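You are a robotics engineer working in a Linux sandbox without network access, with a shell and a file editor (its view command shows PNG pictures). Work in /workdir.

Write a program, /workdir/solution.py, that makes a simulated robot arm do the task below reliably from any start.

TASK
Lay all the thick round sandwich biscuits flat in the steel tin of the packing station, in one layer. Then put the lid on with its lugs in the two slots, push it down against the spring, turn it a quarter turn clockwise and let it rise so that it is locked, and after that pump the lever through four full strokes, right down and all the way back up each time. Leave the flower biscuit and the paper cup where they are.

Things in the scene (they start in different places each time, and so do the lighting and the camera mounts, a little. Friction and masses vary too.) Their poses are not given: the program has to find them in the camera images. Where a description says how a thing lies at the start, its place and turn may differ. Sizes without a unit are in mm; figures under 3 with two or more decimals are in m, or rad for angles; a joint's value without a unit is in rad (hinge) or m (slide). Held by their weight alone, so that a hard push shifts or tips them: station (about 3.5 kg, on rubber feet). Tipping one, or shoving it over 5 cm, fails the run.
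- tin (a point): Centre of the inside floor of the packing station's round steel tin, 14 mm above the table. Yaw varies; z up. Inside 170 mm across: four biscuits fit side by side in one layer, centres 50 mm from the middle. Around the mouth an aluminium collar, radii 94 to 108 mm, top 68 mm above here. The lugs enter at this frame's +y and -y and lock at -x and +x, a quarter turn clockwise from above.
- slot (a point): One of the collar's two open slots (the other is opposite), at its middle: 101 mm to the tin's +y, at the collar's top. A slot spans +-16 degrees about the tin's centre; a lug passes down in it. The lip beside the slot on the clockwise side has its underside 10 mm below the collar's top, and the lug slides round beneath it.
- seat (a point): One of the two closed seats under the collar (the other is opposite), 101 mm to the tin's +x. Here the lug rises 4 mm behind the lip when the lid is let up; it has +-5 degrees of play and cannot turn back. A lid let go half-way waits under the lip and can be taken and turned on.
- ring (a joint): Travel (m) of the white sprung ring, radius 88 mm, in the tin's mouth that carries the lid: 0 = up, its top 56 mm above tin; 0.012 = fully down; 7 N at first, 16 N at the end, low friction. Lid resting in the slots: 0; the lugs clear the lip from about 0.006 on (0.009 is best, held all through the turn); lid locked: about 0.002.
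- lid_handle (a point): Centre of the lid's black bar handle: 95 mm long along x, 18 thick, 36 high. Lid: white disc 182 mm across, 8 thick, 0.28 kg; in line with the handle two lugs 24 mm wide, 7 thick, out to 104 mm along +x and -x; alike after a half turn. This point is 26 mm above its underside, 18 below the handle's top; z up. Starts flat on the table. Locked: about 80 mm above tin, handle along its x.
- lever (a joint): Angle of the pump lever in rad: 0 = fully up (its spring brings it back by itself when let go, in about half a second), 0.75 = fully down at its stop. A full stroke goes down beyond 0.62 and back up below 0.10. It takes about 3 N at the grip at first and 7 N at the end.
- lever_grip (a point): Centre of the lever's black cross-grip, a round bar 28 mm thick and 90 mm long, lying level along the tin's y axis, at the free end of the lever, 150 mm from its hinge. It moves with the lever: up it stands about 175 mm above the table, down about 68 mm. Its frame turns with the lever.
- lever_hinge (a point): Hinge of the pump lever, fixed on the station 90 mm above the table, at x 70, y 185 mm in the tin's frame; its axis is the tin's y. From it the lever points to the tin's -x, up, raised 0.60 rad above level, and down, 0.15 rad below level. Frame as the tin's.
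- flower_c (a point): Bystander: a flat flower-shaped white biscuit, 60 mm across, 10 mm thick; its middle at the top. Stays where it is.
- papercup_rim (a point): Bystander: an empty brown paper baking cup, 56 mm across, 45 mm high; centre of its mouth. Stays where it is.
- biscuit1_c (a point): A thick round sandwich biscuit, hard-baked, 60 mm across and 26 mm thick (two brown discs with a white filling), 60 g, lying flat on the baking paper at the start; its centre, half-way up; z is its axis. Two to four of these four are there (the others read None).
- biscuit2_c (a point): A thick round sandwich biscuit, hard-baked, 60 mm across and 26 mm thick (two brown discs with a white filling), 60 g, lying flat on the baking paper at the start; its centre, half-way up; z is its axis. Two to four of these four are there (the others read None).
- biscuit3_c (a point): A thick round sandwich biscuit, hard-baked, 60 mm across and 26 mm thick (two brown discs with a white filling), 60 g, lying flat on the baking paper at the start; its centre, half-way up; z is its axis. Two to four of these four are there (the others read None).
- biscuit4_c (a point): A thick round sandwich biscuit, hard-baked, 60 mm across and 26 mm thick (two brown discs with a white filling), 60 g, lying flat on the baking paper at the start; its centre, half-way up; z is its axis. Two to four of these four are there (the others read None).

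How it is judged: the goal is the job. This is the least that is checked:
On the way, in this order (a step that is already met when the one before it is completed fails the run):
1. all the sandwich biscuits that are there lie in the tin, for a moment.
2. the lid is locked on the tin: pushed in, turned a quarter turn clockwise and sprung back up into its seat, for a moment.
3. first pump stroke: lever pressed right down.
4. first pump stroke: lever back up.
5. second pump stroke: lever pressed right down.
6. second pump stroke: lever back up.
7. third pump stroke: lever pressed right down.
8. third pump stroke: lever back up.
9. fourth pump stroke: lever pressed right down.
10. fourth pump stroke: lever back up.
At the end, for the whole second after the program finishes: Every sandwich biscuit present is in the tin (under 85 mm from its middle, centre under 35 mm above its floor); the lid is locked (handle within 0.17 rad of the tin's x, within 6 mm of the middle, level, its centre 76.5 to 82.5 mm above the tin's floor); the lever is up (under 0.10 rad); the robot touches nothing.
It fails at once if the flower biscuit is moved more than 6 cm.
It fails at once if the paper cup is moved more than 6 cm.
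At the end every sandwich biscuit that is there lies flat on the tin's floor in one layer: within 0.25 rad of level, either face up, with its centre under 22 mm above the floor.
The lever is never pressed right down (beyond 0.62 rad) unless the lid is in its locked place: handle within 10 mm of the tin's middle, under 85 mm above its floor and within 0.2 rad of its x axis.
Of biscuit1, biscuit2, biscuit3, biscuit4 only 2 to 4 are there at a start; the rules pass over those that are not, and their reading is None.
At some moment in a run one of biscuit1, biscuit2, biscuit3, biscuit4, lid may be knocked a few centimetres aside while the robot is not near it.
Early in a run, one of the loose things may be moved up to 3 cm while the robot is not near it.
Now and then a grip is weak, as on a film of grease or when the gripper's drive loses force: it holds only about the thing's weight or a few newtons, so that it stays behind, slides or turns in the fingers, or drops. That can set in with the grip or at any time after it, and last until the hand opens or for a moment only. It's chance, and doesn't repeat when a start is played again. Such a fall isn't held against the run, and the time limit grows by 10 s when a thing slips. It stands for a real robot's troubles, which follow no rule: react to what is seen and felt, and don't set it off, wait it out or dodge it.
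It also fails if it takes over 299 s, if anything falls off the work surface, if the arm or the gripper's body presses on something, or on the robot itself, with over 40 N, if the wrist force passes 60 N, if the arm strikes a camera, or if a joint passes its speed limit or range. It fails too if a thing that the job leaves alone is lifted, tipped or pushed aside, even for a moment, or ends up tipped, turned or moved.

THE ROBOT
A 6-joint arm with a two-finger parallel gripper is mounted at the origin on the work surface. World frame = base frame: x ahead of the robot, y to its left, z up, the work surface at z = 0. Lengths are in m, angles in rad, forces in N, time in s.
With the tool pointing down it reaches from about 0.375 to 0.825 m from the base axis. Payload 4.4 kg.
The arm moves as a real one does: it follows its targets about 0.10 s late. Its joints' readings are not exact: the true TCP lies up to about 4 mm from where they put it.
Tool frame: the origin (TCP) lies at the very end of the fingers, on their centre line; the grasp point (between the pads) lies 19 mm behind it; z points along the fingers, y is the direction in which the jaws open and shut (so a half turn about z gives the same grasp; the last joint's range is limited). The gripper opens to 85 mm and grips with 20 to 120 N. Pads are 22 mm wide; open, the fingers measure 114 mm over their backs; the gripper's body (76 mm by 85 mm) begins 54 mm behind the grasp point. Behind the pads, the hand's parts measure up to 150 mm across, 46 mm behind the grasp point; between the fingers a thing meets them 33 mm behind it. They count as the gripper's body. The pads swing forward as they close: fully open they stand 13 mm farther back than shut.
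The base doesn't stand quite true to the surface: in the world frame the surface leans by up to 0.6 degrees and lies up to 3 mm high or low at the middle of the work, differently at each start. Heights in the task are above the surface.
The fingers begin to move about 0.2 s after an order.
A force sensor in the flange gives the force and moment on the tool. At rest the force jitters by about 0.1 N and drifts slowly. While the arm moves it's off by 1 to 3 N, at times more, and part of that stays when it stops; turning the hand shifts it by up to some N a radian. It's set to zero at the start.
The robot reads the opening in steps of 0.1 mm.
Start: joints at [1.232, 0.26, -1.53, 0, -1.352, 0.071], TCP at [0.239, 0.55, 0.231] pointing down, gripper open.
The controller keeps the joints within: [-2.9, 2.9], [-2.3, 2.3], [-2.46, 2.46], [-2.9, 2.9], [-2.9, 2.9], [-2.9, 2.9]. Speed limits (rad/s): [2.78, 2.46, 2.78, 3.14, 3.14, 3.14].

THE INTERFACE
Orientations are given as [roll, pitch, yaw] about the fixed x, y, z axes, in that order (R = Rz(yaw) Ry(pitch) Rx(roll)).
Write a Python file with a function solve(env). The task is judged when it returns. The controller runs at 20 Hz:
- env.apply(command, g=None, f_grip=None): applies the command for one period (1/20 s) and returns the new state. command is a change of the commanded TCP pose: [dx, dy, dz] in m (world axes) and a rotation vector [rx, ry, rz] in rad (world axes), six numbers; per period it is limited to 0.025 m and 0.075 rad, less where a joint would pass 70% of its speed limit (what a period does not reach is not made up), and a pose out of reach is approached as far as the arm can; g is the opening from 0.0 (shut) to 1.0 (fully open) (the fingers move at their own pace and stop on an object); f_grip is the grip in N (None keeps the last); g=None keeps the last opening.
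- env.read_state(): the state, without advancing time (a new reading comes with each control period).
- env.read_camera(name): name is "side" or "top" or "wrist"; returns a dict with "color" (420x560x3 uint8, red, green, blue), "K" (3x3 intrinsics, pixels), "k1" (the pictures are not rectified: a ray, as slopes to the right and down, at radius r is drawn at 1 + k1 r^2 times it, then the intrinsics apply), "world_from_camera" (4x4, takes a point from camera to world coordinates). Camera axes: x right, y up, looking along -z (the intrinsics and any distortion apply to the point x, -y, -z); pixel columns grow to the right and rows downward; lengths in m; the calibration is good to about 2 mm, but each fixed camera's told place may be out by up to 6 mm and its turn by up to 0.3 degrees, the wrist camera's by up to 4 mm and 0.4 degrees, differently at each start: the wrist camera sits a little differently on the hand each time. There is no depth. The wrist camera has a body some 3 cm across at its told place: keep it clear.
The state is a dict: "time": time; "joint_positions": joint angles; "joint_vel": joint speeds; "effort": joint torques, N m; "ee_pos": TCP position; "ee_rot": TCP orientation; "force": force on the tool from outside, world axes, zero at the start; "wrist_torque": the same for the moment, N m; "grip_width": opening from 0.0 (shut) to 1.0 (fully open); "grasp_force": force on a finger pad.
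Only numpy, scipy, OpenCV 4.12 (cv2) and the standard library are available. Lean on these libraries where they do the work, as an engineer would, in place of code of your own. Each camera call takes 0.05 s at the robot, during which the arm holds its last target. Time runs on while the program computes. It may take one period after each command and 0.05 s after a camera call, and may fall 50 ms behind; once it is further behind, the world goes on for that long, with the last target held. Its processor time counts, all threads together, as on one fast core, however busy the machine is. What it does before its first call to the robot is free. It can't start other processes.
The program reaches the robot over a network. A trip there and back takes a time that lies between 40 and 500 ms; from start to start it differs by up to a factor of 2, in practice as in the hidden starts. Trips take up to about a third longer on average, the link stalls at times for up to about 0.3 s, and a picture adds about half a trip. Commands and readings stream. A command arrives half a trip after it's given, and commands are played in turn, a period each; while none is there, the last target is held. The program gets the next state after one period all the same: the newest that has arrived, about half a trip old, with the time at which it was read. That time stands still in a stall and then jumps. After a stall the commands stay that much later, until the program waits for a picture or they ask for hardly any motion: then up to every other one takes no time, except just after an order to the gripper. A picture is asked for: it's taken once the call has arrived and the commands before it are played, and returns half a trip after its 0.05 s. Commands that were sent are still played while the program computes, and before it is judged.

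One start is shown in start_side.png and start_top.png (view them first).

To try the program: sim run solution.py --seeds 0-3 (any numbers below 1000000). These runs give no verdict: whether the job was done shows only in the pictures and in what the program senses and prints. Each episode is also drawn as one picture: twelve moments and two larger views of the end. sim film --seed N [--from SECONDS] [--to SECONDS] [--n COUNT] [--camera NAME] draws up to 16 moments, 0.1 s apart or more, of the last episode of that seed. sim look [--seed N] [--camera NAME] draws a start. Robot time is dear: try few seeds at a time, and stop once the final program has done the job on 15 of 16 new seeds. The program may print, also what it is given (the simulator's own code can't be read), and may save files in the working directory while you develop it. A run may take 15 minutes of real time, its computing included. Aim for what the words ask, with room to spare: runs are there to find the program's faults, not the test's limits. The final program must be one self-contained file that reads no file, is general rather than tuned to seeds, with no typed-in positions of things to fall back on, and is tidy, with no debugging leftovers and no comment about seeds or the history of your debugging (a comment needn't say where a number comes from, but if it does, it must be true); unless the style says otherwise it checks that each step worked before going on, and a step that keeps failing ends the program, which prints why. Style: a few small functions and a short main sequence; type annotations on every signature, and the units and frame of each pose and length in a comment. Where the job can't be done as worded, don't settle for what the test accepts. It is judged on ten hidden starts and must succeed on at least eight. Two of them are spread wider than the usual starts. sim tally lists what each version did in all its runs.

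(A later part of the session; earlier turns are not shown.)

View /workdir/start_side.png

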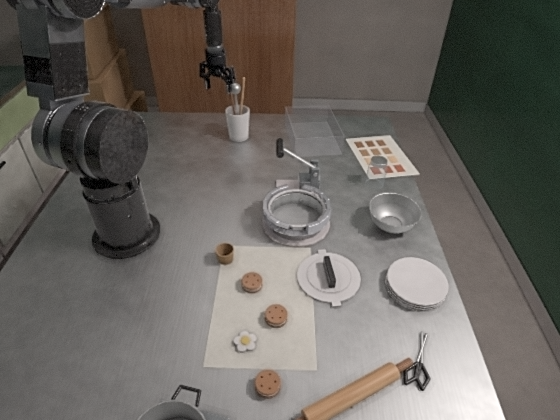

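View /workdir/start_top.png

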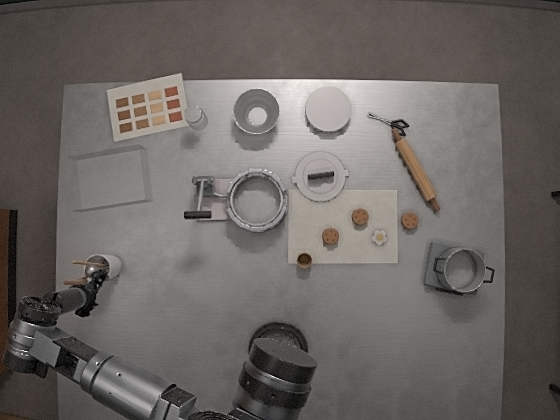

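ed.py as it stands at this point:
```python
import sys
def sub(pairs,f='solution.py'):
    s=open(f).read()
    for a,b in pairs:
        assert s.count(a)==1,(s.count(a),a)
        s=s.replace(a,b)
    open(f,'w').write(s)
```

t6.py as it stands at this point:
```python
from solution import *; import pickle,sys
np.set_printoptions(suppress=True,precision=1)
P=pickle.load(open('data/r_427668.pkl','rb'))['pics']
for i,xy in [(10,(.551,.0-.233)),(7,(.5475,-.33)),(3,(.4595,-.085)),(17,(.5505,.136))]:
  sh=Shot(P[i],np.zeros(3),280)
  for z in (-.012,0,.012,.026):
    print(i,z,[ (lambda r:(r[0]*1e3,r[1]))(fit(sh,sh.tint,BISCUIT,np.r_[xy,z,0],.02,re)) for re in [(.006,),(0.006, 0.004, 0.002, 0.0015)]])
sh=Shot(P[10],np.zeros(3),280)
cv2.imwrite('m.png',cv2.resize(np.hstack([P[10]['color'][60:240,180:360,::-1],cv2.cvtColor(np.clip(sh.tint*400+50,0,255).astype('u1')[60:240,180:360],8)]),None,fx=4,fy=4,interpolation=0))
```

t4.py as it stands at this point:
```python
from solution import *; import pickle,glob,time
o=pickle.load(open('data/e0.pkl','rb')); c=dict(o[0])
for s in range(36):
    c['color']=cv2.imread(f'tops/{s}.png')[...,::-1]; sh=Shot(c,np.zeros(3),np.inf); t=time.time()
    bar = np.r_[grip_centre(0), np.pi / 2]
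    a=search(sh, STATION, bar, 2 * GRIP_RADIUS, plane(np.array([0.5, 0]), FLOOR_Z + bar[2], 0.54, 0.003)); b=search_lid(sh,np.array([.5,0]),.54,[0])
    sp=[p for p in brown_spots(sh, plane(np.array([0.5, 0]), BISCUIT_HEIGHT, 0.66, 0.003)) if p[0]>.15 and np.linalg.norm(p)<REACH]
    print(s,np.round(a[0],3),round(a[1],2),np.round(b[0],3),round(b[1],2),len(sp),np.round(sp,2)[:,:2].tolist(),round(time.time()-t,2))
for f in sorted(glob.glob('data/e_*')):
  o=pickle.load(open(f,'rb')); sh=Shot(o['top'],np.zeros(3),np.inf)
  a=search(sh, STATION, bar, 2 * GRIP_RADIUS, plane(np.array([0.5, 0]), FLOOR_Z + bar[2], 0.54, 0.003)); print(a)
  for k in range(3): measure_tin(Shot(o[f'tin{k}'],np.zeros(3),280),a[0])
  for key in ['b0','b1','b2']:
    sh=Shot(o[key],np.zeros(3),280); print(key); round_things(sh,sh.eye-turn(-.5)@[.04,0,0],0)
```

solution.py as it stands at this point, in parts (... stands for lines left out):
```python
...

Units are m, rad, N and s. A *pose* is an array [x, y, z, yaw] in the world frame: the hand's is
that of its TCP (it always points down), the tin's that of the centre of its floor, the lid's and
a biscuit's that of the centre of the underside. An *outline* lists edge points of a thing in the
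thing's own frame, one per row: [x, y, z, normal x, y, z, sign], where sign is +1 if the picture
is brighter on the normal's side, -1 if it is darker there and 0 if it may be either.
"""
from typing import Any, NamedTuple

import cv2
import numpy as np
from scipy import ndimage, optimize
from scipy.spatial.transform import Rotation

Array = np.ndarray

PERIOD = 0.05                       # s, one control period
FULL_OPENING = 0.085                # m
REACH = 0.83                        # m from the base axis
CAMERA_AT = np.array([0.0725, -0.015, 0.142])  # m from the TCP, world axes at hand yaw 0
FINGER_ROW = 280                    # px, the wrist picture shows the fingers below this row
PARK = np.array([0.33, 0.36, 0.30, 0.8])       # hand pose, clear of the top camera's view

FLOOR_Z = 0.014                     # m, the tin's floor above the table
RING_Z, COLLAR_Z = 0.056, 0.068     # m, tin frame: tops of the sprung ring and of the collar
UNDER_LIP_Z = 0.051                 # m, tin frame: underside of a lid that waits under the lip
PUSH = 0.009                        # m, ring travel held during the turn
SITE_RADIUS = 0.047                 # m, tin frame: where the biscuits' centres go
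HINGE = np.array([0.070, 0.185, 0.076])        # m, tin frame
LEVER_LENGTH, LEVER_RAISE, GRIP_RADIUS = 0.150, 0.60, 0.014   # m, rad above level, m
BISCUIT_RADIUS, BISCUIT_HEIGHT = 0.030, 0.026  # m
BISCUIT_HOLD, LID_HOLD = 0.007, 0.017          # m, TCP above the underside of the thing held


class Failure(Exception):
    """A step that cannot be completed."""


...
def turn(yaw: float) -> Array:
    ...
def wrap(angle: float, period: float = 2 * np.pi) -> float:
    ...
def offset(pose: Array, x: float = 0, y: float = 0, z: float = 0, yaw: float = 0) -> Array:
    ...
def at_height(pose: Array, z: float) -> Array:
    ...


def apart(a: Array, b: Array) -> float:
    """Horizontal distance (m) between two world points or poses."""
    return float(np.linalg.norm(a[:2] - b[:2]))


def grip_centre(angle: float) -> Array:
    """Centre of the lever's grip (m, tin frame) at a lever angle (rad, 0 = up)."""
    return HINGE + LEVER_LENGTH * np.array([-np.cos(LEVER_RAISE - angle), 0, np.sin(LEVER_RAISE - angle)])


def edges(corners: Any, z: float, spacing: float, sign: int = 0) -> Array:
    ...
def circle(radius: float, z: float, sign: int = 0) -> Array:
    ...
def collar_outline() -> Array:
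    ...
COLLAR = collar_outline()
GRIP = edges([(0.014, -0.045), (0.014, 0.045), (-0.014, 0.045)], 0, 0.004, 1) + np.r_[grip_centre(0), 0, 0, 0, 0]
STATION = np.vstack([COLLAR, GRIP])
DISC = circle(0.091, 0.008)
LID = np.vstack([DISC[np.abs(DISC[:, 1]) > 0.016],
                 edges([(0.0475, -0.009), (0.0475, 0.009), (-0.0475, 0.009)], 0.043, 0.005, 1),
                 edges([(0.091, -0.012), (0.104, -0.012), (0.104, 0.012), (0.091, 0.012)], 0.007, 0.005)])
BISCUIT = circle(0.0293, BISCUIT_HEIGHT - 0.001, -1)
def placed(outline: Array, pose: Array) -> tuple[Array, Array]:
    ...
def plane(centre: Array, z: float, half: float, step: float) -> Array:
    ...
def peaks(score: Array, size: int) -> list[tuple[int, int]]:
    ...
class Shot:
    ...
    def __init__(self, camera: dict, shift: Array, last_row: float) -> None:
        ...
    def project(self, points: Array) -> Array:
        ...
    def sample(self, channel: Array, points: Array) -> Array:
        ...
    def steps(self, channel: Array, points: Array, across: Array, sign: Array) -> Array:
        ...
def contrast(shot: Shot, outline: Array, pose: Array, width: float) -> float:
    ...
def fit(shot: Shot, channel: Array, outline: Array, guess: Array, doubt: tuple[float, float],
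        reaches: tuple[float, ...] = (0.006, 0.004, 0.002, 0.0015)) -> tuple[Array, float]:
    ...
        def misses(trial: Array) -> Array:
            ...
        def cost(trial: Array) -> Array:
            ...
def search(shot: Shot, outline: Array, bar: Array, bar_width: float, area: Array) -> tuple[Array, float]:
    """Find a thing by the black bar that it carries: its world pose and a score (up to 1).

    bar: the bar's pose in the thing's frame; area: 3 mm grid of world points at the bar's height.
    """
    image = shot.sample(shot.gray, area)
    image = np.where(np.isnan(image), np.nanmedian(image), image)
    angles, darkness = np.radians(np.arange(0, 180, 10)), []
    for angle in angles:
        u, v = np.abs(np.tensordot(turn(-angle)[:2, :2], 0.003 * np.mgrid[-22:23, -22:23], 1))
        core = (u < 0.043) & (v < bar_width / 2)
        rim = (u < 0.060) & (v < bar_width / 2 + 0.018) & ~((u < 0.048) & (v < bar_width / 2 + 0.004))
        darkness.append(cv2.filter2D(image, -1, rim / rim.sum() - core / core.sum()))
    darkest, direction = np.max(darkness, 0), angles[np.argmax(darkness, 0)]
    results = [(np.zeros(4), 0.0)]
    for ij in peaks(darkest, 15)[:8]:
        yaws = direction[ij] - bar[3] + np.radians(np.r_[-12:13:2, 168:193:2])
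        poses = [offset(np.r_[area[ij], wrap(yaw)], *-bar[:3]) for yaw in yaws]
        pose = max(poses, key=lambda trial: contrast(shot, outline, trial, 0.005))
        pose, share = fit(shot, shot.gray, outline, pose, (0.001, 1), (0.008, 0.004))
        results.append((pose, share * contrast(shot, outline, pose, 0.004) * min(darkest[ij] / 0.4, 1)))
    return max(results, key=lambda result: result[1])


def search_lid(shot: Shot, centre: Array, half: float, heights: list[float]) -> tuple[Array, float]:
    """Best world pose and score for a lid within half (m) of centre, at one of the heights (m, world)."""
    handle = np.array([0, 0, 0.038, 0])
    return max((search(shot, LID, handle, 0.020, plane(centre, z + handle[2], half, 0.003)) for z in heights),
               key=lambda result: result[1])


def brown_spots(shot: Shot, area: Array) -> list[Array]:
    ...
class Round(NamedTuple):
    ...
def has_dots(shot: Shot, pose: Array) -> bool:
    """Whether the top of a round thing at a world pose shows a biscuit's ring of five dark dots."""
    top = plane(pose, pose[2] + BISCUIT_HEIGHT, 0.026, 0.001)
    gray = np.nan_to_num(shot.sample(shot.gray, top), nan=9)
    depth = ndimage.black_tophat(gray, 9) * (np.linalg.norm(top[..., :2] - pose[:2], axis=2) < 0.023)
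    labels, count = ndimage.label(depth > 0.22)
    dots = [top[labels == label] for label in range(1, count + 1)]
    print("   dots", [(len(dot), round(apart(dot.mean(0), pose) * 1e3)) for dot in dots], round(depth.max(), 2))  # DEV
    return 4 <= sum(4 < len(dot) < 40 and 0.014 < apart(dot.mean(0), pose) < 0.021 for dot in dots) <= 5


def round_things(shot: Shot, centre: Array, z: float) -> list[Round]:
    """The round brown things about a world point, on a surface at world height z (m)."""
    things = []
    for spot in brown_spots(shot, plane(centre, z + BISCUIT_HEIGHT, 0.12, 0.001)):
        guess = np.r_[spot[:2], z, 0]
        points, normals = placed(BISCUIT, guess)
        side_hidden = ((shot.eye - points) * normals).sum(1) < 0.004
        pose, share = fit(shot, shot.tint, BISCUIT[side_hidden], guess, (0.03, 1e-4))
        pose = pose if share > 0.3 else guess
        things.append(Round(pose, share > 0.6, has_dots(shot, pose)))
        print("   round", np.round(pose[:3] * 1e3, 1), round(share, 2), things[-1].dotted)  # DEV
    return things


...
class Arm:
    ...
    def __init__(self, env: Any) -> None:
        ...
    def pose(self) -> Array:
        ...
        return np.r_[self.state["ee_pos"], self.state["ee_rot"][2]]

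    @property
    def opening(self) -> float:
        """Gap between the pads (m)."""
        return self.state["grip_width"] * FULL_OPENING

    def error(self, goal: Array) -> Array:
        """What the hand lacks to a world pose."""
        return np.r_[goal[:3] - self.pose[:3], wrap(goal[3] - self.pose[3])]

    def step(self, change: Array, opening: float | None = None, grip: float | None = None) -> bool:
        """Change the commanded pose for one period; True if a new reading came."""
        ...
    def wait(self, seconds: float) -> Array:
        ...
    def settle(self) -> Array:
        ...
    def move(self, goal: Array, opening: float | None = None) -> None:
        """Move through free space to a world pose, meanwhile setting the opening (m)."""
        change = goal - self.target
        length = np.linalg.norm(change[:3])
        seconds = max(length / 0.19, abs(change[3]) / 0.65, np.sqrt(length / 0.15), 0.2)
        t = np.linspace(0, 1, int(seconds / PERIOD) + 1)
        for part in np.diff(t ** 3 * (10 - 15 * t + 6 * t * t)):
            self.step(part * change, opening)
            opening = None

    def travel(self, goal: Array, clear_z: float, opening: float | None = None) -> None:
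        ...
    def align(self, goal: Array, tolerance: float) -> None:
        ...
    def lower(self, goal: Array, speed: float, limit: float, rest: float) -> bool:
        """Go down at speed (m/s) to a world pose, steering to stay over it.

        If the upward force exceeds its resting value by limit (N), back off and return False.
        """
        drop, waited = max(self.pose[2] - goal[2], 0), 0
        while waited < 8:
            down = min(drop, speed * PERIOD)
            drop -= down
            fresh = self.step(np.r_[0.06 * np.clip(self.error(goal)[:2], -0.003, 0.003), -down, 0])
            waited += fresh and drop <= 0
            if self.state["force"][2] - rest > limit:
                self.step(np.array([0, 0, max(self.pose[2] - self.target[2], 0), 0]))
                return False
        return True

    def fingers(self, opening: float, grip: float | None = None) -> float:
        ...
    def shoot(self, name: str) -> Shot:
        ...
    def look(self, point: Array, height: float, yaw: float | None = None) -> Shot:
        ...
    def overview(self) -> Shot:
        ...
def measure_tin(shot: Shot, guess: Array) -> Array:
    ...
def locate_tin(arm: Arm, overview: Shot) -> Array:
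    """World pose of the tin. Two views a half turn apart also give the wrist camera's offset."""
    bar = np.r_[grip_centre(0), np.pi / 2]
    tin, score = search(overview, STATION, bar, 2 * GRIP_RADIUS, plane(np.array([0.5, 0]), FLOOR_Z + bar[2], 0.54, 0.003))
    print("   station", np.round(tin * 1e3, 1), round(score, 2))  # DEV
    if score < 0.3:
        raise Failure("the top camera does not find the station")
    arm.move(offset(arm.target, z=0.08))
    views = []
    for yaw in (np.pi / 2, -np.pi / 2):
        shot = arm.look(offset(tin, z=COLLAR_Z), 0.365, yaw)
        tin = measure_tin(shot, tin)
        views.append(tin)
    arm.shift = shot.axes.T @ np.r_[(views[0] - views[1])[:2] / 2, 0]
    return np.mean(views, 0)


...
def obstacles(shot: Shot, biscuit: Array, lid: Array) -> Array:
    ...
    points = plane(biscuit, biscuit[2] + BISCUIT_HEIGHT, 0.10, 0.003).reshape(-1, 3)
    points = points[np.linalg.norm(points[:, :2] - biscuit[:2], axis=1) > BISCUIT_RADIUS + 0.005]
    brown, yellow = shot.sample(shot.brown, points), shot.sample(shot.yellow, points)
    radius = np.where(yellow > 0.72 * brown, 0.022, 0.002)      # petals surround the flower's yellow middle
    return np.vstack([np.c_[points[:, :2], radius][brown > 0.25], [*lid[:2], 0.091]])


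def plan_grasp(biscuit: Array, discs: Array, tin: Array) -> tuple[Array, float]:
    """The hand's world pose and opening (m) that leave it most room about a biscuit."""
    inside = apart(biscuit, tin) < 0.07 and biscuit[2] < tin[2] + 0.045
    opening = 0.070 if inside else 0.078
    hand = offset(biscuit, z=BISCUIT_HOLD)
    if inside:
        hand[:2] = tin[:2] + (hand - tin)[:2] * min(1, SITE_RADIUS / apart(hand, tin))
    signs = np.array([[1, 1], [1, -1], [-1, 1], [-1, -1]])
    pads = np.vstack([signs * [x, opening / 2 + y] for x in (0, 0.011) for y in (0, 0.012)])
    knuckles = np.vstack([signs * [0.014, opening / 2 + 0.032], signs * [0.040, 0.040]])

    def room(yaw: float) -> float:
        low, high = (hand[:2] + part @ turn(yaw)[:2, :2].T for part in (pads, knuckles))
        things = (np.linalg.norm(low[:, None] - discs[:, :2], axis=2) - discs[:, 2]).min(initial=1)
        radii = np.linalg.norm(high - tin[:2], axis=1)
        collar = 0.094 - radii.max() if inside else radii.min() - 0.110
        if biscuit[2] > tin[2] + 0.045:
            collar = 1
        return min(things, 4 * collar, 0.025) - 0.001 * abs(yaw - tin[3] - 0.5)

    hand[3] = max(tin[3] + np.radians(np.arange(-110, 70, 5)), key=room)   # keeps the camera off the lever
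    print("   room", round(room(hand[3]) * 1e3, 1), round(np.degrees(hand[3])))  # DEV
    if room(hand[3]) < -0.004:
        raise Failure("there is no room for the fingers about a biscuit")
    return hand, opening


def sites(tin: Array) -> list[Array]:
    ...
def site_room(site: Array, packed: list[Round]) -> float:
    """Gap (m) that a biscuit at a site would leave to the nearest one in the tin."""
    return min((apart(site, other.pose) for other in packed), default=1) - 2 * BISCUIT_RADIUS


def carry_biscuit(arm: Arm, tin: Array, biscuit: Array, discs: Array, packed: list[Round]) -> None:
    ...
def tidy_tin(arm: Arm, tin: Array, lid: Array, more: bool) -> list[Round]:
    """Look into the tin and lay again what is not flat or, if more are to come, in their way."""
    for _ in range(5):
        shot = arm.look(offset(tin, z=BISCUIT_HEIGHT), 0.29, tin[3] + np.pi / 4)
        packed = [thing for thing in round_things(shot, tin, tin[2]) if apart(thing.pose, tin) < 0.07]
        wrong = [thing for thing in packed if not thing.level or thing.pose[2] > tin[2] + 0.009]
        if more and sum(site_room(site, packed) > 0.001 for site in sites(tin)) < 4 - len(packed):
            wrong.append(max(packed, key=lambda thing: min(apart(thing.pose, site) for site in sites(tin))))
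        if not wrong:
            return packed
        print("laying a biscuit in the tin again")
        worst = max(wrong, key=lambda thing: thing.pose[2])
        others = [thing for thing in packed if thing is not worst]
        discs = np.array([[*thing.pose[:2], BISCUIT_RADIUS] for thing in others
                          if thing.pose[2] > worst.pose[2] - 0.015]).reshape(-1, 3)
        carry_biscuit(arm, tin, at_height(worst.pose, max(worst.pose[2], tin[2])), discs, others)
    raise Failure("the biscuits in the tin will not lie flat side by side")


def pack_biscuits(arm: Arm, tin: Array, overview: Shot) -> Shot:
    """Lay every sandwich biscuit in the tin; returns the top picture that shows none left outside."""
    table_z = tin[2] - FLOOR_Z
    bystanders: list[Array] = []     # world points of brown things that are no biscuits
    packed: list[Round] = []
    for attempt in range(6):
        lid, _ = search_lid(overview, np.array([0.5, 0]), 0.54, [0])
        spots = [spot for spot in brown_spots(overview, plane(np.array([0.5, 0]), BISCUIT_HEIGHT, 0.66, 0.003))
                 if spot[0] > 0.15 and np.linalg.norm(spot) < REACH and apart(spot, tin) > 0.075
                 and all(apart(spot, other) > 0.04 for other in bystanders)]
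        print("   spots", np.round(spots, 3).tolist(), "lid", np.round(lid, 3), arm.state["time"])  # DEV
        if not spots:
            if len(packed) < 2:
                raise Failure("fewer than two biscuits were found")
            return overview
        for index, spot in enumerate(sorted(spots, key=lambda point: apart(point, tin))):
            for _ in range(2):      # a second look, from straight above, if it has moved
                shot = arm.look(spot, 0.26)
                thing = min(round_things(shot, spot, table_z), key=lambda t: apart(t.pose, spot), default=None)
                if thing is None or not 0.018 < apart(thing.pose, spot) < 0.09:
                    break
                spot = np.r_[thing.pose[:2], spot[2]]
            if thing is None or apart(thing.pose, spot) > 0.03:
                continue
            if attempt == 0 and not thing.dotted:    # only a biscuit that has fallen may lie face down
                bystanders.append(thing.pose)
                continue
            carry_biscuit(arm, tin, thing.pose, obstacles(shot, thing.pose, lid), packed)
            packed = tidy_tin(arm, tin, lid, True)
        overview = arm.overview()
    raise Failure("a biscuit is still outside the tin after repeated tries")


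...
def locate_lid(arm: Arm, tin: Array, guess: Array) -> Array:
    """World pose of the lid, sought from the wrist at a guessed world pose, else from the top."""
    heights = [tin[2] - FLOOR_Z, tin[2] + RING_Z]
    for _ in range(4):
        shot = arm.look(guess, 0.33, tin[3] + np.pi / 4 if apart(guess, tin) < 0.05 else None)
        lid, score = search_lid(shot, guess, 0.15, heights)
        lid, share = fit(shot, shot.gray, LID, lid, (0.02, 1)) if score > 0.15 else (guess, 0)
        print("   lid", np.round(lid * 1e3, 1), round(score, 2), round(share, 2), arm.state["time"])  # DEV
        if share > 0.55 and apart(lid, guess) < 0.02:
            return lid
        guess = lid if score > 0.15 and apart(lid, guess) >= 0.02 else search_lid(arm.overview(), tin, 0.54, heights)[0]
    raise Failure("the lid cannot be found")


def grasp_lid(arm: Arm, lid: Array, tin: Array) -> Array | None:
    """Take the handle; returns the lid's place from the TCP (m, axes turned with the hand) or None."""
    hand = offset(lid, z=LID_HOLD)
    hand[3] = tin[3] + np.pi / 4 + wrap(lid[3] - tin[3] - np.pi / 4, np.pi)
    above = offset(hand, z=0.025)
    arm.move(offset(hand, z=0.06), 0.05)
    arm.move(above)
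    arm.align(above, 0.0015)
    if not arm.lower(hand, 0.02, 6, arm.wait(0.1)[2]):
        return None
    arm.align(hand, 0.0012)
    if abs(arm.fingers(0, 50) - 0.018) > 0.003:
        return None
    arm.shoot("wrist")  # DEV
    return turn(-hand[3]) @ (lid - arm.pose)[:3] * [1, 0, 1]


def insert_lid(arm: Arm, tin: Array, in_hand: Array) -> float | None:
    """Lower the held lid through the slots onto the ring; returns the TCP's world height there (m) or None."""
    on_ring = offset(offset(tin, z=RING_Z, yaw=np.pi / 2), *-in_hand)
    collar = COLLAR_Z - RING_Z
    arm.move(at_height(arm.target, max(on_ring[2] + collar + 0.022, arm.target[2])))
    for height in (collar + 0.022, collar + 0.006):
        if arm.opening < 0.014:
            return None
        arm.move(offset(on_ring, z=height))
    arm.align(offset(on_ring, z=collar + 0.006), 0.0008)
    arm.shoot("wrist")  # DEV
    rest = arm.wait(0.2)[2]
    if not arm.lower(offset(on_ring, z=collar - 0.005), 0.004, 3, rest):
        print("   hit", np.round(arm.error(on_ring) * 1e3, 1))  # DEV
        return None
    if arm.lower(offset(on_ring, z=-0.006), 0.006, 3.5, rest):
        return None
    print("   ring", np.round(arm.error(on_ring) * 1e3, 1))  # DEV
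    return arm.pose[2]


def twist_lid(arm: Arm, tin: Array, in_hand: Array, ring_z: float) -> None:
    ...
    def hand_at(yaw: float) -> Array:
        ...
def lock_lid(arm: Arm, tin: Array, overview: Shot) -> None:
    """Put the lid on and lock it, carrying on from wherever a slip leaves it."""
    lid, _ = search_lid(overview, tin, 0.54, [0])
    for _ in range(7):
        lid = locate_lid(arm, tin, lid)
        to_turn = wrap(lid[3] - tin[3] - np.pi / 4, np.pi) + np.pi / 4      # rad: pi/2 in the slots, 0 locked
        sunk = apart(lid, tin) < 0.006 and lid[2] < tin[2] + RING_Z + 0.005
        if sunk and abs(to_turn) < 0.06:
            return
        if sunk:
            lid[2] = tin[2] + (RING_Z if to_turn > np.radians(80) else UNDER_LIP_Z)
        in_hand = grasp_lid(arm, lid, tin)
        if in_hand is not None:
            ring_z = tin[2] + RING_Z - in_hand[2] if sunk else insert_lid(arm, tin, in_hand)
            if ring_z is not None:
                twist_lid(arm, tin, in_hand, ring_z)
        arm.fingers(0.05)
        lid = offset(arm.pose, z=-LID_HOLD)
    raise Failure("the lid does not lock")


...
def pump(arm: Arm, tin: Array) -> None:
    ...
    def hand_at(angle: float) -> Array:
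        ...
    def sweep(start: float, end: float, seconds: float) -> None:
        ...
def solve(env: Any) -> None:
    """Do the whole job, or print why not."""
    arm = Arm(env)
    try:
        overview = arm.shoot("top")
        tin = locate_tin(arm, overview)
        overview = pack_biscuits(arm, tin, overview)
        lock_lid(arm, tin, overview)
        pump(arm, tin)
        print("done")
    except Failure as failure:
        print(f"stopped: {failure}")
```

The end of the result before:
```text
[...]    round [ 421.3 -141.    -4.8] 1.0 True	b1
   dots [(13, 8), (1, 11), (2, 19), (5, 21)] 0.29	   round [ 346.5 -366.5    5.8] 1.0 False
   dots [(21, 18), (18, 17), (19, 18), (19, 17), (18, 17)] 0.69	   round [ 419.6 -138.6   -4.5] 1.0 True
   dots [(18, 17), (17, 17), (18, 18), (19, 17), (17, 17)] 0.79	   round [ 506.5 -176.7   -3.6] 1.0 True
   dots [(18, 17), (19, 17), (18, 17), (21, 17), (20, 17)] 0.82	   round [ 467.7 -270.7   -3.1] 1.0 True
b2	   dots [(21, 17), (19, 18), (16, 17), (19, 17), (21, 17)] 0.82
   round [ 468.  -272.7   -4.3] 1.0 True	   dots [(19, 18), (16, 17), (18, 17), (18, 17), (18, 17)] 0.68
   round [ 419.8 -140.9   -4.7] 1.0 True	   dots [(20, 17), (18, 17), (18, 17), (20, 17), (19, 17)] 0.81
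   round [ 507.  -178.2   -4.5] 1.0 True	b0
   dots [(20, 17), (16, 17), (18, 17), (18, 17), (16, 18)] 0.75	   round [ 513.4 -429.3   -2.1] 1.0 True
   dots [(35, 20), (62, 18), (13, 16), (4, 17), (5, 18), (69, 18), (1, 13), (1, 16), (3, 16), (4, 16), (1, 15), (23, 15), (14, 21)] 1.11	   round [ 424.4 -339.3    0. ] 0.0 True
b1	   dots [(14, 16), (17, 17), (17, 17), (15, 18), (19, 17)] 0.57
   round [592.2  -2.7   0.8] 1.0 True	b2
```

```bash
cd /workdir; cat > tail.py <<'E'
def plan_grasp(biscuit: Array, discs: Array, tin: Array, best_yaw: float) -> tuple[Array, float, float]:
    """The hand's world pose and opening (m) that leave it most room about a biscuit, and that room (m)."""
    inside = apart(biscuit, tin) < 0.07
    opening = 0.070 if inside else 0.078
    hand = offset(biscuit, z=BISCUIT_HOLD)
    if inside:
        hand[:2] = tin[:2] + (hand - tin)[:2] * min(1, SITE_RADIUS / apart(hand, tin))
    signs = np.array([[1, 1], [1, -1], [-1, 1], [-1, -1]])
    pads = np.vstack([signs * [x, opening / 2 + y] for x in (0, 0.011) for y in (0, 0.012)])
    knuckles = np.vstack([signs * [0.014, opening / 2 + 0.032], signs * [0.040, 0.040]])

    def room(yaw: float) -> float:
        low, high = (hand[:2] + part @ turn(yaw)[:2, :2].T for part in (pads, knuckles))
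        things = (np.linalg.norm(low[:, None] - discs[:, :2], axis=2) - discs[:, 2]).min(initial=1)
        radii = np.linalg.norm(high - tin[:2], axis=1)
        collar = 0.094 - radii.max() if inside else radii.min() - 0.110
        return min(things, 4 * collar if biscuit[2] < tin[2] + 0.02 else 1, 0.025)

    yaws = tin[3] + np.radians(np.arange(-110, 70, 5))      # these keep the wrist camera off the lever
    hand[3] = max(yaws, key=lambda yaw: room(yaw) - 0.001 * abs(yaw - best_yaw))
    print("   room", round(room(hand[3]) * 1e3, 1), round(np.degrees(hand[3])))  # DEV
    return hand, opening, room(hand[3])


def sites(tin: Array) -> list[Array]:
    """World poses of the four places on the tin's floor; the yaw is the hand's, jaws along the wall."""
    d = SITE_RADIUS / np.sqrt(2)
    return [offset(tin, x * d, y * d, 0, x * y * np.pi / 4) for x, y in ((1, 1), (-1, 1), (1, -1), (-1, -1))]


def site_room(site: Array, packed: list[Round]) -> float:
    """Gap (m) that a biscuit at a site would leave to the nearest one in the tin."""
    return min((apart(site, other.pose) for other in packed), default=1) - 2 * BISCUIT_RADIUS


def pick_biscuit(arm: Arm, tin: Array, biscuit: Round, discs: Array, best_yaw: float) -> Array | None:
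    """Lift a biscuit above the collar; returns its place from the TCP (m, axes turned with the hand) or None."""
    hand, opening, room = plan_grasp(biscuit.pose, discs, tin, best_yaw)
    carry_z = max(tin[2] + COLLAR_Z + 0.024, hand[2] + 0.035)
    above = offset(hand, z=0.022)
    arm.move(at_height(hand, carry_z), opening)
    arm.move(above)
    arm.align(above, 0.002)
    arm.lower(hand, 0.02 if biscuit.level and room > 0.004 else CREEP, 5, arm.wait(0.1)[2])
    if arm.pose[2] > hand[2] + 0.008 or abs(arm.fingers(0, 20) - 2 * BISCUIT_RADIUS) > 0.008:
        arm.fingers(opening)
    in_hand = turn(-hand[3]) @ (biscuit.pose - arm.pose)[:3] * [1, 0, 1]
    print("   grasp", round(arm.opening * 1e3, 1), np.round(in_hand * 1e3, 1), arm.state["time"])  # DEV
    arm.move(at_height(arm.target, carry_z))
    arm.wait(0.2)
    return in_hand if arm.holds(2 * BISCUIT_RADIUS, 0.008) else None


def lay_biscuit(arm: Arm, in_hand: Array, places: list[Array]) -> bool:
    """Lay the held biscuit at the first of these world poses that is not blocked; False if it is lost."""
    carry_z = arm.target[2]
    for place in places:
        goal = offset(place, *np.array([0, 0, 0.002]) - in_hand)
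        above = offset(goal, z=BISCUIT_HEIGHT + 0.004)
        arm.move(at_height(arm.target, carry_z))
        arm.move(at_height(goal, carry_z))
        if not arm.holds(2 * BISCUIT_RADIUS, 0.008):
            return False
        arm.move(offset(above, z=0.003))
        arm.align(above, 0.003)
        r = arm.lower(goal, CREEP, 3, arm.wait(0.1)[2])
        print("   lay", r, np.round(arm.error(goal) * 1e3, 1), round(arm.opening * 1e3, 1), arm.state["time"])  # DEV
        if arm.pose[2] < goal[2] + 0.017:
            break
        print("that place is taken")
    arm.fingers(0.068)
    return True


def move_biscuit(arm: Arm, tin: Array, biscuit: Round, discs: Array, packed: list[Round]) -> bool:
    """Take a biscuit to a free site in the tin, or else put it back; False if it stays behind."""
    ranked = sorted(sites(tin), key=lambda site: -min(site_room(site, packed), 0.002))
    free = ranked[:1] + [site for site in ranked[1:] if site_room(site, packed) > 0]
    in_hand = pick_biscuit(arm, tin, biscuit, discs, free[0][3])
    if in_hand is None:
        print("the biscuit stayed behind")
        return False
    if not lay_biscuit(arm, in_hand, free + [np.r_[biscuit.pose[:3], arm.target[3]]]):
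        print("the biscuit fell")
    return True


def tidy_tin(arm: Arm, tin: Array, more: bool) -> list[Round]:
    """The biscuits in the tin, after laying again any that is not flat or, if more are to come, in their way."""
    for _ in range(6):
        shot = arm.look(offset(tin, z=BISCUIT_HEIGHT), 0.29, np.clip(arm.target[3], tin[3] - 0.8, tin[3] + 0.8))
        packed = [thing for thing in round_things(shot, tin, tin[2]) if apart(thing.pose, tin) < 0.07]
        wrong = [thing for thing in packed if not thing.level or thing.pose[2] > tin[2] + 0.009]
        if more and not wrong and sum(site_room(site, packed) > 0 for site in sites(tin)) < 4 - len(packed):
            stray = max(packed, key=lambda thing: min(apart(thing.pose, site) for site in sites(tin)))
            stray.pose[2] = tin[2]
            wrong = [stray]
        if not wrong:
            return packed
        print("laying a biscuit in the tin again")
        worst = max(wrong, key=lambda thing: thing.pose[2])
        worst.pose[2] = max(worst.pose[2], tin[2])
        others = [thing for thing in packed if thing is not worst]
        discs = np.array([[*thing.pose[:2], BISCUIT_RADIUS] for thing in others]).reshape(-1, 3)
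        move_biscuit(arm, tin, worst, discs, others)
    raise Failure("the biscuits in the tin will not lie flat side by side")


def look_at_spot(arm: Arm, spot: Array, table_z: float) -> tuple[Shot, Round | None]:
    """The round thing nearest to a world point, seen from straight above, and that picture."""
    for _ in range(3):
        shot = arm.look(spot, 0.26)
        thing = min(round_things(shot, spot, table_z), key=lambda other: apart(other.pose, spot), default=None)
        if thing is None or apart(thing.pose, spot) > 0.09:
            break
        if apart(thing.pose, spot) < 0.018:
            return shot, thing
        spot = np.r_[thing.pose[:2], spot[2]]
    return shot, None


def pack_biscuits(arm: Arm, tin: Array, overview: Shot) -> Shot:
    """Lay every sandwich biscuit in the tin; returns the top picture that shows none left outside."""
    bystanders: list[Array] = []     # world points of brown things that are no biscuits
    packed: list[Round] = []
    count = 0
    for attempt in range(6):
        spots = [spot for spot in brown_spots(overview, plane(WORK_CENTRE, BISCUIT_HEIGHT, 0.66, 0.003))
                 if in_reach(spot) and apart(spot, tin) > 0.075 and all(apart(spot, b) > 0.04 for b in bystanders)]
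        print("   spots", np.round(spots, 3).tolist(), arm.state["time"])  # DEV
        if not spots:
            if len(packed) < max(count, 2):
                raise Failure("a biscuit is missing")
            return overview
        lid, _ = search_lid(overview, WORK_CENTRE, 0.54, [0])
        for spot in sorted(spots, key=lambda point: apart(point, tin)):
            for retry in range(3):
                shot, thing = look_at_spot(arm, spot, tin[2] - FLOOR_Z)
                if thing is None or apart(thing.pose, tin) < 0.075 or any(apart(thing.pose, b) < 0.04 for b in bystanders):
                    break
                if attempt == retry == 0 and not thing.dotted:      # only a fallen biscuit may be face down
                    bystanders.append(thing.pose)
                    break
                if move_biscuit(arm, tin, thing, obstacles(shot, thing.pose, lid), packed):
                    count += attempt == 0
                    packed = tidy_tin(arm, tin, True)
                    break
        overview = arm.overview()
    raise Failure("a biscuit is still outside the tin after repeated tries")


# ---------------------------------------------------------------- the lid

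def locate_lid(arm: Arm, tin: Array, guess: Array | None) -> Array:
    """World pose of the lid, from the wrist: at a guessed world pose, else where the top camera sees it."""
    heights = [tin[2] - FLOOR_Z, tin[2] + RING_Z]
    for _ in range(4):
        if guess is None:
            guess, score = search_lid(arm.overview(), WORK_CENTRE, 0.54, heights)
            if score < 0.25:
                break
        shot = arm.look(guess, 0.33, tin[3] + np.pi / 4 if apart(guess, tin) < 0.05 else None)
        lid, score = search_lid(shot, guess, 0.15, heights)
        lid, share = fit(shot, shot.gray, LID, lid, (0.02, 1)) if score > 0.15 else (guess, 0)
        print("   lid", np.round(lid * 1e3, 1), round(score, 2), round(share, 2), arm.state["time"])  # DEV
        if share > 0.5 and apart(lid, guess) < 0.02:
            return lid
        guess = lid if apart(lid, guess) >= 0.02 else None
    raise Failure("the lid cannot be found")


def grasp_lid(arm: Arm, lid: Array, tin: Array) -> Array | None:
    """Take the handle; returns the lid's place from the TCP (m, axes turned with the hand) or None."""
    hand = offset(lid, z=LID_HOLD)
    hand[3] = tin[3] + np.pi / 4 + wrap(lid[3] - tin[3] - np.pi / 4, np.pi)
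    above = offset(hand, z=0.03)
    arm.move(at_height(hand, max(hand[2] + 0.06, tin[2] + COLLAR_Z + 0.02)), 0.05)
    arm.move(above)
    arm.align(above, 0.002)
    if not arm.lower(hand, 0.02, 5, arm.wait(0.1)[2]):
        return None
    arm.align(hand, 0.0015)
    arm.fingers(0, 50)
    if not arm.holds(HANDLE_WIDTH, 0.003):
        return None
    arm.shoot("wrist")  # DEV
    return turn(-hand[3]) @ (lid - arm.pose)[:3] * [1, 0, 1]


def insert_lid(arm: Arm, tin: Array, in_hand: Array) -> float | None:
    """Lower the held lid through the slots onto the ring; returns the TCP's world height there (m) or None."""
    on_ring = offset(offset(tin, z=RING_Z, yaw=np.pi / 2), *-in_hand)
    collar = COLLAR_Z - RING_Z
    carry_z = max(on_ring[2] + collar + 0.022, arm.target[2] + 0.02)
    for waypoint in (at_height(arm.target, carry_z), at_height(on_ring, carry_z), offset(on_ring, z=collar + 0.008)):
        arm.move(waypoint)
        arm.wait(0.2)
        if not arm.holds(HANDLE_WIDTH, 0.003):
            return None
    arm.align(offset(on_ring, z=collar + 0.006), 0.001)
    arm.shoot("wrist")  # DEV
    touched = not arm.lower(offset(on_ring, z=-0.006), CREEP, 3, arm.wait(0.2)[2])
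    print("   ring", touched, np.round(arm.error(on_ring) * 1e3, 1))  # DEV
    return arm.pose[2] if touched and abs(arm.pose[2] - on_ring[2]) < 0.005 else None


def twist_lid(arm: Arm, tin: Array, in_hand: Array, ring_z: float) -> None:
    """Push the held lid in, turn it clockwise to the seat and let it rise; stops where it jams.

    ring_z: the TCP's world height (m) with the lid on the unpressed ring.
    """
    def hand_at(yaw: float) -> Array:
        return offset(np.r_[tin[:2], ring_z - PUSH, yaw], -in_hand[0])

    start, end = arm.target[3], tin[3]
    rest = arm.settle()
    if not arm.lower(hand_at(start), 0.006, 20, rest[2]):
        return
    arm.align(hand_at(start), 0.001)
    load = arm.wait(0.1)
    print("   pushed", np.round(arm.error(hand_at(start)) * 1e3, 1), np.round(load - rest, 2))  # DEV
    yaws = np.linspace(start, end, int(abs(end - start) / (0.4 * PERIOD)) + 2)
    for before, yaw in zip(yaws, yaws[1:]):
        change = hand_at(yaw) - hand_at(before)
        change[:3] += 0.04 * np.clip(arm.error(hand_at(yaw))[:3], -0.002, 0.002)
        arm.step(change)
        if abs(arm.state["wrist_torque"][2] - load[3]) > 1.0 or not arm.holds(HANDLE_WIDTH, 0.003):
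            print("the lid jams or slips")
            arm.move(np.r_[arm.target[:3], arm.pose[3]])
            break
    arm.settle()
    print("   turned", np.round(arm.error(hand_at(end)) * 1e3, 1), np.round(arm.wait(0.1) - rest, 2), arm.opening)  # DEV
    arm.move(offset(arm.target, z=0.003))


def lock_lid(arm: Arm, tin: Array, overview: Shot) -> None:
    """Put the lid on and lock it, carrying on from wherever a slip leaves it."""
    guess, score = search_lid(overview, WORK_CENTRE, 0.54, [0])
    lid = locate_lid(arm, tin, guess if score > 0.25 else None)
    for _ in range(6):
        to_turn = wrap(lid[3] - tin[3] - np.pi / 4, np.pi) + np.pi / 4      # rad: pi/2 in the slots, 0 locked
        caught = apart(lid, tin) < 0.006 and lid[2] < tin[2] + RING_Z + 0.005 and to_turn < np.radians(85)
        if caught and abs(to_turn) < 0.06:
            return
        if caught:
            lid[2] = np.clip(lid[2], tin[2] + UNDER_LIP_Z, tin[2] + RING_Z)
        in_hand = grasp_lid(arm, lid, tin)
        if in_hand is not None:
            ring_z = tin[2] + RING_Z - in_hand[2] if caught else insert_lid(arm, tin, in_hand)
            if ring_z is not None:
                twist_lid(arm, tin, in_hand, ring_z)
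        arm.fingers(0.05)
        lid = locate_lid(arm, tin, at_height(arm.pose, tin[2] + (RING_Z if apart(arm.pose, tin) < 0.05 else -FLOOR_Z)))
    raise Failure("the lid does not lock")


# ---------------------------------------------------------------- the lever

def on_grip(station: Array, angle: float) -> Array:
    """The hand's world pose with its shut fingertips on the grip at a lever angle (rad)."""
    return offset(station, *grip_centre(angle) + [0, 0, GRIP_RADIUS])


def feel_lever(arm: Arm, station: Array) -> tuple[float, float]:
    """Touch the grip, which must be fully up; returns how much higher than expected it is (m) and the idle force (N)."""
    top = on_grip(station, 0)
    for _ in range(3):
        arm.move(offset(top, z=0.008))
        rest = arm.settle()[2]
        if not arm.lower(offset(top, z=-0.009), 0.01, 1.5, rest):
            return arm.pose[2] - top[2], rest
    raise Failure("the lever is not up")


def sweep(arm: Arm, station: Array, start: float, end: float) -> None:
    """Follow the grip's arc between two lever angles (rad)."""
    t = np.linspace(0, 1, 36)
    for angle in start + (end - start) * t * t * (3 - 2 * t):
        arm.step(on_grip(station, angle) - arm.target)


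def pump(arm: Arm, tin: Array) -> None:
    """Press the lever through four strokes with the fingertips; its spring brings it up under them."""
    above = offset(on_grip(tin, 0), z=0.04)
    arm.travel(above, above[2], 0)
    lift, rest = feel_lever(arm, tin)
    station = offset(tin, z=lift)
    strokes = 0
    for _ in range(6):
        arm.move(on_grip(station, 0))
        sweep(arm, station, 0, 0.68)
        arm.settle()
        arm.lower(on_grip(station, 0.735), 0.008, 14, rest)
        ok = arm.wait(0.15)[2] - rest > 3.5 and arm.pose[2] < on_grip(station, 0.68)[2]
        print("   stroke", round(lift * 1e3, 1), round(arm.wait(0.05)[2] - rest, 1), np.round(arm.error(on_grip(station, 0.735)) * 1e3, 1))  # DEV
        strokes += ok
        arm.move(on_grip(station, 0.70))
        sweep(arm, station, 0.70, 0)
        lift, rest = feel_lever(arm, station)
        if strokes == 4:
            arm.move(above)
            arm.settle()
            return
    raise Failure("the lever does not go right down")


def solve(env: Any) -> None:
    """Do the whole job, or print why not."""
    arm = Arm(env)
    try:
        overview = arm.shoot("top")
        tin = locate_tin(arm, overview)
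        overview = pack_biscuits(arm, tin, overview)
        lock_lid(arm, tin, overview)
        pump(arm, tin)
        print("done")
    except Failure as failure:
        print(f"stopped: {failure}")
E
python3 - <<'E'
from ed import sub
s=open('solution.py').read()
s=s[:s.index('def plan_grasp')]+open('tail.py').read()
open('solution.py','w').write(s)
sub([('REACH = 0.83                        # m from the base axis\n','''CREEP = 0.0045                      # m/s, slow enough to meet something rigid
WORK_CENTRE = np.array([0.5, 0.0])  # m, world: middle of the area that the top camera searches
'''),
('BISCUIT_HOLD, LID','HANDLE_WIDTH = 0.018                # m\nBISCUIT_HOLD, LID'),
('def grip_centre','''def in_reach(point: Array) -> bool:
    """Whether a world point (m) lies ahead of the base and within the arm's reach."""
    return point[0] > 0.15 and 0.3 < np.hypot(*point[:2]) < 0.84


def grip_centre'''),
('''    results = [(np.zeros(4), 0.0)]
    for ij in peaks(darkest, 15)[:8]:
''','''    candidates = []
    for ij in [ij for ij in peaks(darkest, 15) if in_reach(area[ij])][:20]:
'''),
('''        pose = max(poses, key=lambda trial: contrast(shot, outline, trial, 0.005))
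''','''        candidates.append(max(((pose, contrast(shot, outline, pose, 0.005), ij) for pose in poses), key=itemgetter(1)))
    results = [(np.zeros(4), 0.0)]
    for pose, _, ij in sorted(candidates, key=itemgetter(1))[-5:]:
'''),
('    return max(results, key=lambda result: result[1])','    return max(results, key=itemgetter(1))'),
('               key=lambda result: result[1])','               key=itemgetter(1))'),
('from typing','from operator import itemgetter\nfrom typing'),
('plane(np.array([0.5, 0]), FLOOR_Z','plane(WORK_CENTRE, FLOOR_Z'),
('''    print("   dots", [(len(dot), round(apart(dot.mean(0), pose) * 1e3)) for dot in dots], round(depth.max(), 2))  # DEV
    return 4 <= sum(4 < len(dot) < 40 and 0.014 < apart(dot.mean(0), pose) < 0.021 for dot in dots) <= 5''',
'''    return sum(7 < len(dot) < 33 and 0.015 < apart(dot.mean(0), pose) < 0.020 for dot in dots) >= 4'''),
('''        guess = np.r_[spot[:2], z, 0]
        points, normals = placed(BISCUIT, guess)
        side_hidden = ((shot.eye - points) * normals).sum(1) < 0.004
        pose, share = fit(shot, shot.tint, BISCUIT[side_hidden], guess, (0.03, 1e-4))
        pose = pose if share > 0.3 else guess
        things.append(Round(pose, share > 0.6, has_dots(shot, pose)))
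''','''        fits = [(np.r_[spot[:2], z, 0], 0.2)]
        for rise in (0, BISCUIT_HEIGHT, COLLAR_Z):      # it may lie on another or on the collar
            guess = np.r_[spot + (shot.eye - spot) * rise / (shot.eye - spot)[2] - [0, 0, BISCUIT_HEIGHT], 0]
            points, normals = placed(BISCUIT, guess)
            side_hidden = ((shot.eye - points) * normals).sum(1) < 0.004
            fits.append(fit(shot, shot.tint, BISCUIT[side_hidden], guess, (0.03, 1e-4)))
            if fits[-1][1] > 0.9:
                break
        pose, share = max(fits, key=itemgetter(1))
        things.append(Round(pose, share > 0.6, share > 0.6 and has_dots(shot, pose)))
'''),
('''        drop, waited = max(self.pose[2] - goal[2], 0), 0
        while waited < 8:
            down = min(drop, speed * PERIOD)
            drop -= down
            fresh = self.step(np.r_[0.06 * np.clip(self.error(goal)[:2], -0.003, 0.003), -down, 0])
            waited += fresh and drop <= 0
            if self.state["force"][2] - rest > limit:
                self.step(np.array([0, 0, max(self.pose[2] - self.target[2], 0), 0]))
                return False
''','''        drop, waited, fresh = max(self.pose[2] - goal[2], 0), 0, True
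        while waited < 8:
            down = min(drop, speed * PERIOD) * fresh        # nothing is sent blind while the link stalls
            drop -= down
            fresh = self.step(np.r_[0.06 * fresh * np.clip(self.error(goal)[:2], -0.003, 0.003), -down, 0])
            waited += fresh and drop <= 0
            if self.state["force"][2] - rest > limit:
                self.step(np.array([0, 0, max(self.pose[2] - self.target[2], 0) + 0.002, 0]))
                return False
'''),
('''    def error(self''','''    def holds(self, width: float, tolerance: float) -> bool:
        """Whether the fingers are stopped on something of this width (m)."""
        return abs(self.opening - width) < tolerance

    def error(self'''),
('''        change = goal - self.target
        length = np.linalg.norm(change[:3])
''','''        change = goal - self.target
        if np.abs(change).max() < 1e-6 and opening is None:
            return
        length = np.linalg.norm(change[:3])
'''),
])
E
sed -i 's/np.linalg.norm(p)<REACH/in_reach(p)/' t4.py; python3 t4.py | cut -c1-100 | head -36;  python3 -c "
from solution import *; import pickle
P=pickle.load(open('data/r_427668.pkl','rb'))['pics']
for i in (13,18): print(search_lid(Shot(P[i],np.zeros(3),1e9),WORK_CENTRE,.54,[0,.07]))"
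```

```text
0 [ 0.521  0.118  0.015 -0.297] 0.92 [ 0.689 -0.076 -0.     0.865] 0.97 5 [[0.56, -0.23], [0.46, -0.
1 [0.536 0.146 0.014 0.245] 0.72 [ 0.567 -0.148 -0.     0.681] 0.67 3 [[0.37, -0.23], [0.52, -0.4], 
2 [ 0.526  0.137  0.014 -0.273] 0.8 [ 0.688 -0.086 -0.     0.8  ] 0.99 4 [[0.35, -0.27], [0.54, -0.1
3 [0.518 0.136 0.014 0.024] 0.83 [ 0.662 -0.252 -0.     0.993] 0.84 3 [[0.42, -0.41], [0.55, -0.13],
4 [ 0.526  0.173  0.014 -0.293] 0.88 [ 0.625 -0.155 -0.     0.698] 0.75 4 [[0.37, -0.34], [0.48, -0.
5 [ 0.531  0.119  0.014 -0.133] 0.87 [ 0.661 -0.18  -0.     1.414] 0.93 3 [[0.5, -0.26], [0.7, -0.04
6 [ 0.517  0.118  0.014 -0.093] 0.87 [ 0.657 -0.225 -0.    -0.834] 0.89 3 [[0.51, -0.42], [0.58, -0.
7 [ 0.466  0.023  0.014 -0.281] 0.75 [ 0.668 -0.24  -0.     1.689] 0.93 4 [[0.36, -0.38], [0.49, -0.
8 [0.493 0.151 0.014 0.143] 0.9 [ 0.635 -0.298 -0.    -0.809] 0.82 5 [[0.5, -0.15], [0.46, -0.25], [
9 [0.514 0.146 0.014 0.11 ] 0.73 [ 0.641 -0.144 -0.    -0.568] 0.83 5 [[0.49, -0.47], [0.52, -0.24],
10 [ 0.544  0.166  0.014 -0.239] 0.81 [ 0.67  -0.186 -0.    -0.491] 0.94 4 [[0.51, -0.3], [0.4, -0.2
11 [ 0.457  0.041  0.013 -0.296] 0.82 [ 0.647 -0.14  -0.     1.383] 0.75 5 [[0.52, -0.22], [0.43, -0
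12 [ 0.534  0.168  0.014 -0.21 ] 0.9 [ 0.605 -0.134 -0.     2.859] 0.7 3 [[0.55, -0.33], [0.43, -0.0
13 [ 0.525  0.136  0.013 -0.138] 0.83 [ 0.657 -0.089 -0.    -0.575] 0.91 5 [[0.52, -0.31], [0.48, -0
14 [0.584 0.087 0.014 0.199] 0.75 [ 0.693 -0.223  0.     1.938] 0.38 5 [[0.46, -0.36], [0.51, -0.26]
15 [ 0.53   0.086  0.013 -0.301] 0.8 [ 0.635 -0.234  0.     1.946] 0.64 3 [[0.46, -0.08], [0.47, -0.
16 [ 0.489  0.133  0.014 -0.097] 0.83 [ 0.549 -0.224 -0.     3.017] 0.7 3 [[0.35, -0.41], [0.47, -0.
17 [ 0.545  0.086  0.014 -0.099] 0.93 [ 0.631 -0.216 -0.     2.86 ] 0.84 3 [[0.48, -0.33], [0.39, -0
18 [ 0.497  0.123  0.013 -0.282] 0.78 [ 0.653 -0.269 -0.     2.545] 0.81 5 [[0.53, -0.4], [0.52, -0.
19 [ 0.533  0.046  0.013 -0.273] 0.92 [ 0.667 -0.197 -0.     1.409] 0.84 3 [[0.42, -0.08], [0.49, -0
20 [0.513 0.196 0.014 0.008] 0.85 [ 0.661 -0.127 -0.     2.5  ] 0.83 4 [[0.52, -0.09], [0.43, -0.15]
21 [ 0.49   0.159  0.014 -0.238] 0.86 [ 0.635 -0.273  0.    -0.06 ] 0.83 5 [[0.47, -0.22], [0.52, -0
22 [0.485 0.069 0.014 0.085] 0.83 [ 0.706 -0.082 -0.    -1.926] 0.82 3 [[0.57, -0.24], [0.47, -0.14]
23 [ 0.493  0.173  0.013 -0.255] 0.94 [ 0.654 -0.082  0.     0.34 ] 0.56 3 [[0.51, -0.18], [0.63, -0
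24 [ 0.436  0.144  0.014 -0.029] 0.94 [ 0.587 -0.14  -0.     2.645] 0.86 3 [[0.53, -0.44], [0.41, -0
25 [ 0.532 -0.002  0.013 -0.063] 0.81 [ 0.67  -0.272  0.    -3.012] 0.53 4 [[0.45, -0.15], [0.49, -0
26 [0.553 0.164 0.014 0.101] 0.83 [ 0.642 -0.171 -0.    -0.763] 0.81 3 [[0.46, 0.0], [0.45, -0.09], 
27 [ 0.558  0.122  0.014 -0.208] 0.68 [ 0.653 -0.142  0.     1.962] 0.68 4 [[0.5, -0.35], [0.41, -0.
28 [ 0.488  0.045  0.013 -0.3  ] 0.9 [ 0.613 -0.29   0.     0.738] 0.52 3 [[0.44, -0.31], [0.5, -0.1
29 [ 0.52   0.074  0.014 -0.128] 0.94 [ 0.63  -0.314 -0.     2.221] 0.95 3 [[0.43, -0.31], [0.56, -0
30 [0.538 0.157 0.014 0.071] 0.84 [ 0.636 -0.207 -0.     0.323] 0.71 3 [[0.53, -0.33], [0.34, -0.33]
31 [ 0.454  0.204  0.014 -0.058] 0.84 [ 0.548 -0.145 -0.     1.075] 0.64 5 [[0.59, -0.33], [0.4, -0.
32 [ 0.475  0.087  0.014 -0.085] 0.96 [ 0.713 -0.06  -0.     0.768] 0.97 5 [[0.64, -0.25], [0.55, -0
33 [ 0.494  0.09   0.015 -0.167] 0.8 [ 0.646 -0.366 -0.     2.144] 0.92 5 [[0.45, -0.19], [0.64, -0.
34 [0.519 0.067 0.013 0.059] 0.93 [ 0.615 -0.163 -0.     0.391] 0.66 5 [[0.41, -0.2], [0.46, -0.3], 
35 [0.534 0.182 0.014 0.273] 0.75 [ 0.567 -0.212 -0.     2.771] 0.71 5 [[0.45, -0.31], [0.4, -0.2], 
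(array([ 6.89037097e-01, -7.55666580e-02, -1.01438827e-04,  8.64686551e-01]), 0.9706050808678245)
(array([ 6.89024142e-01, -7.55771280e-02, -1.04645560e-04, -2.27621171e+00]), 0.9551625049611582)
```

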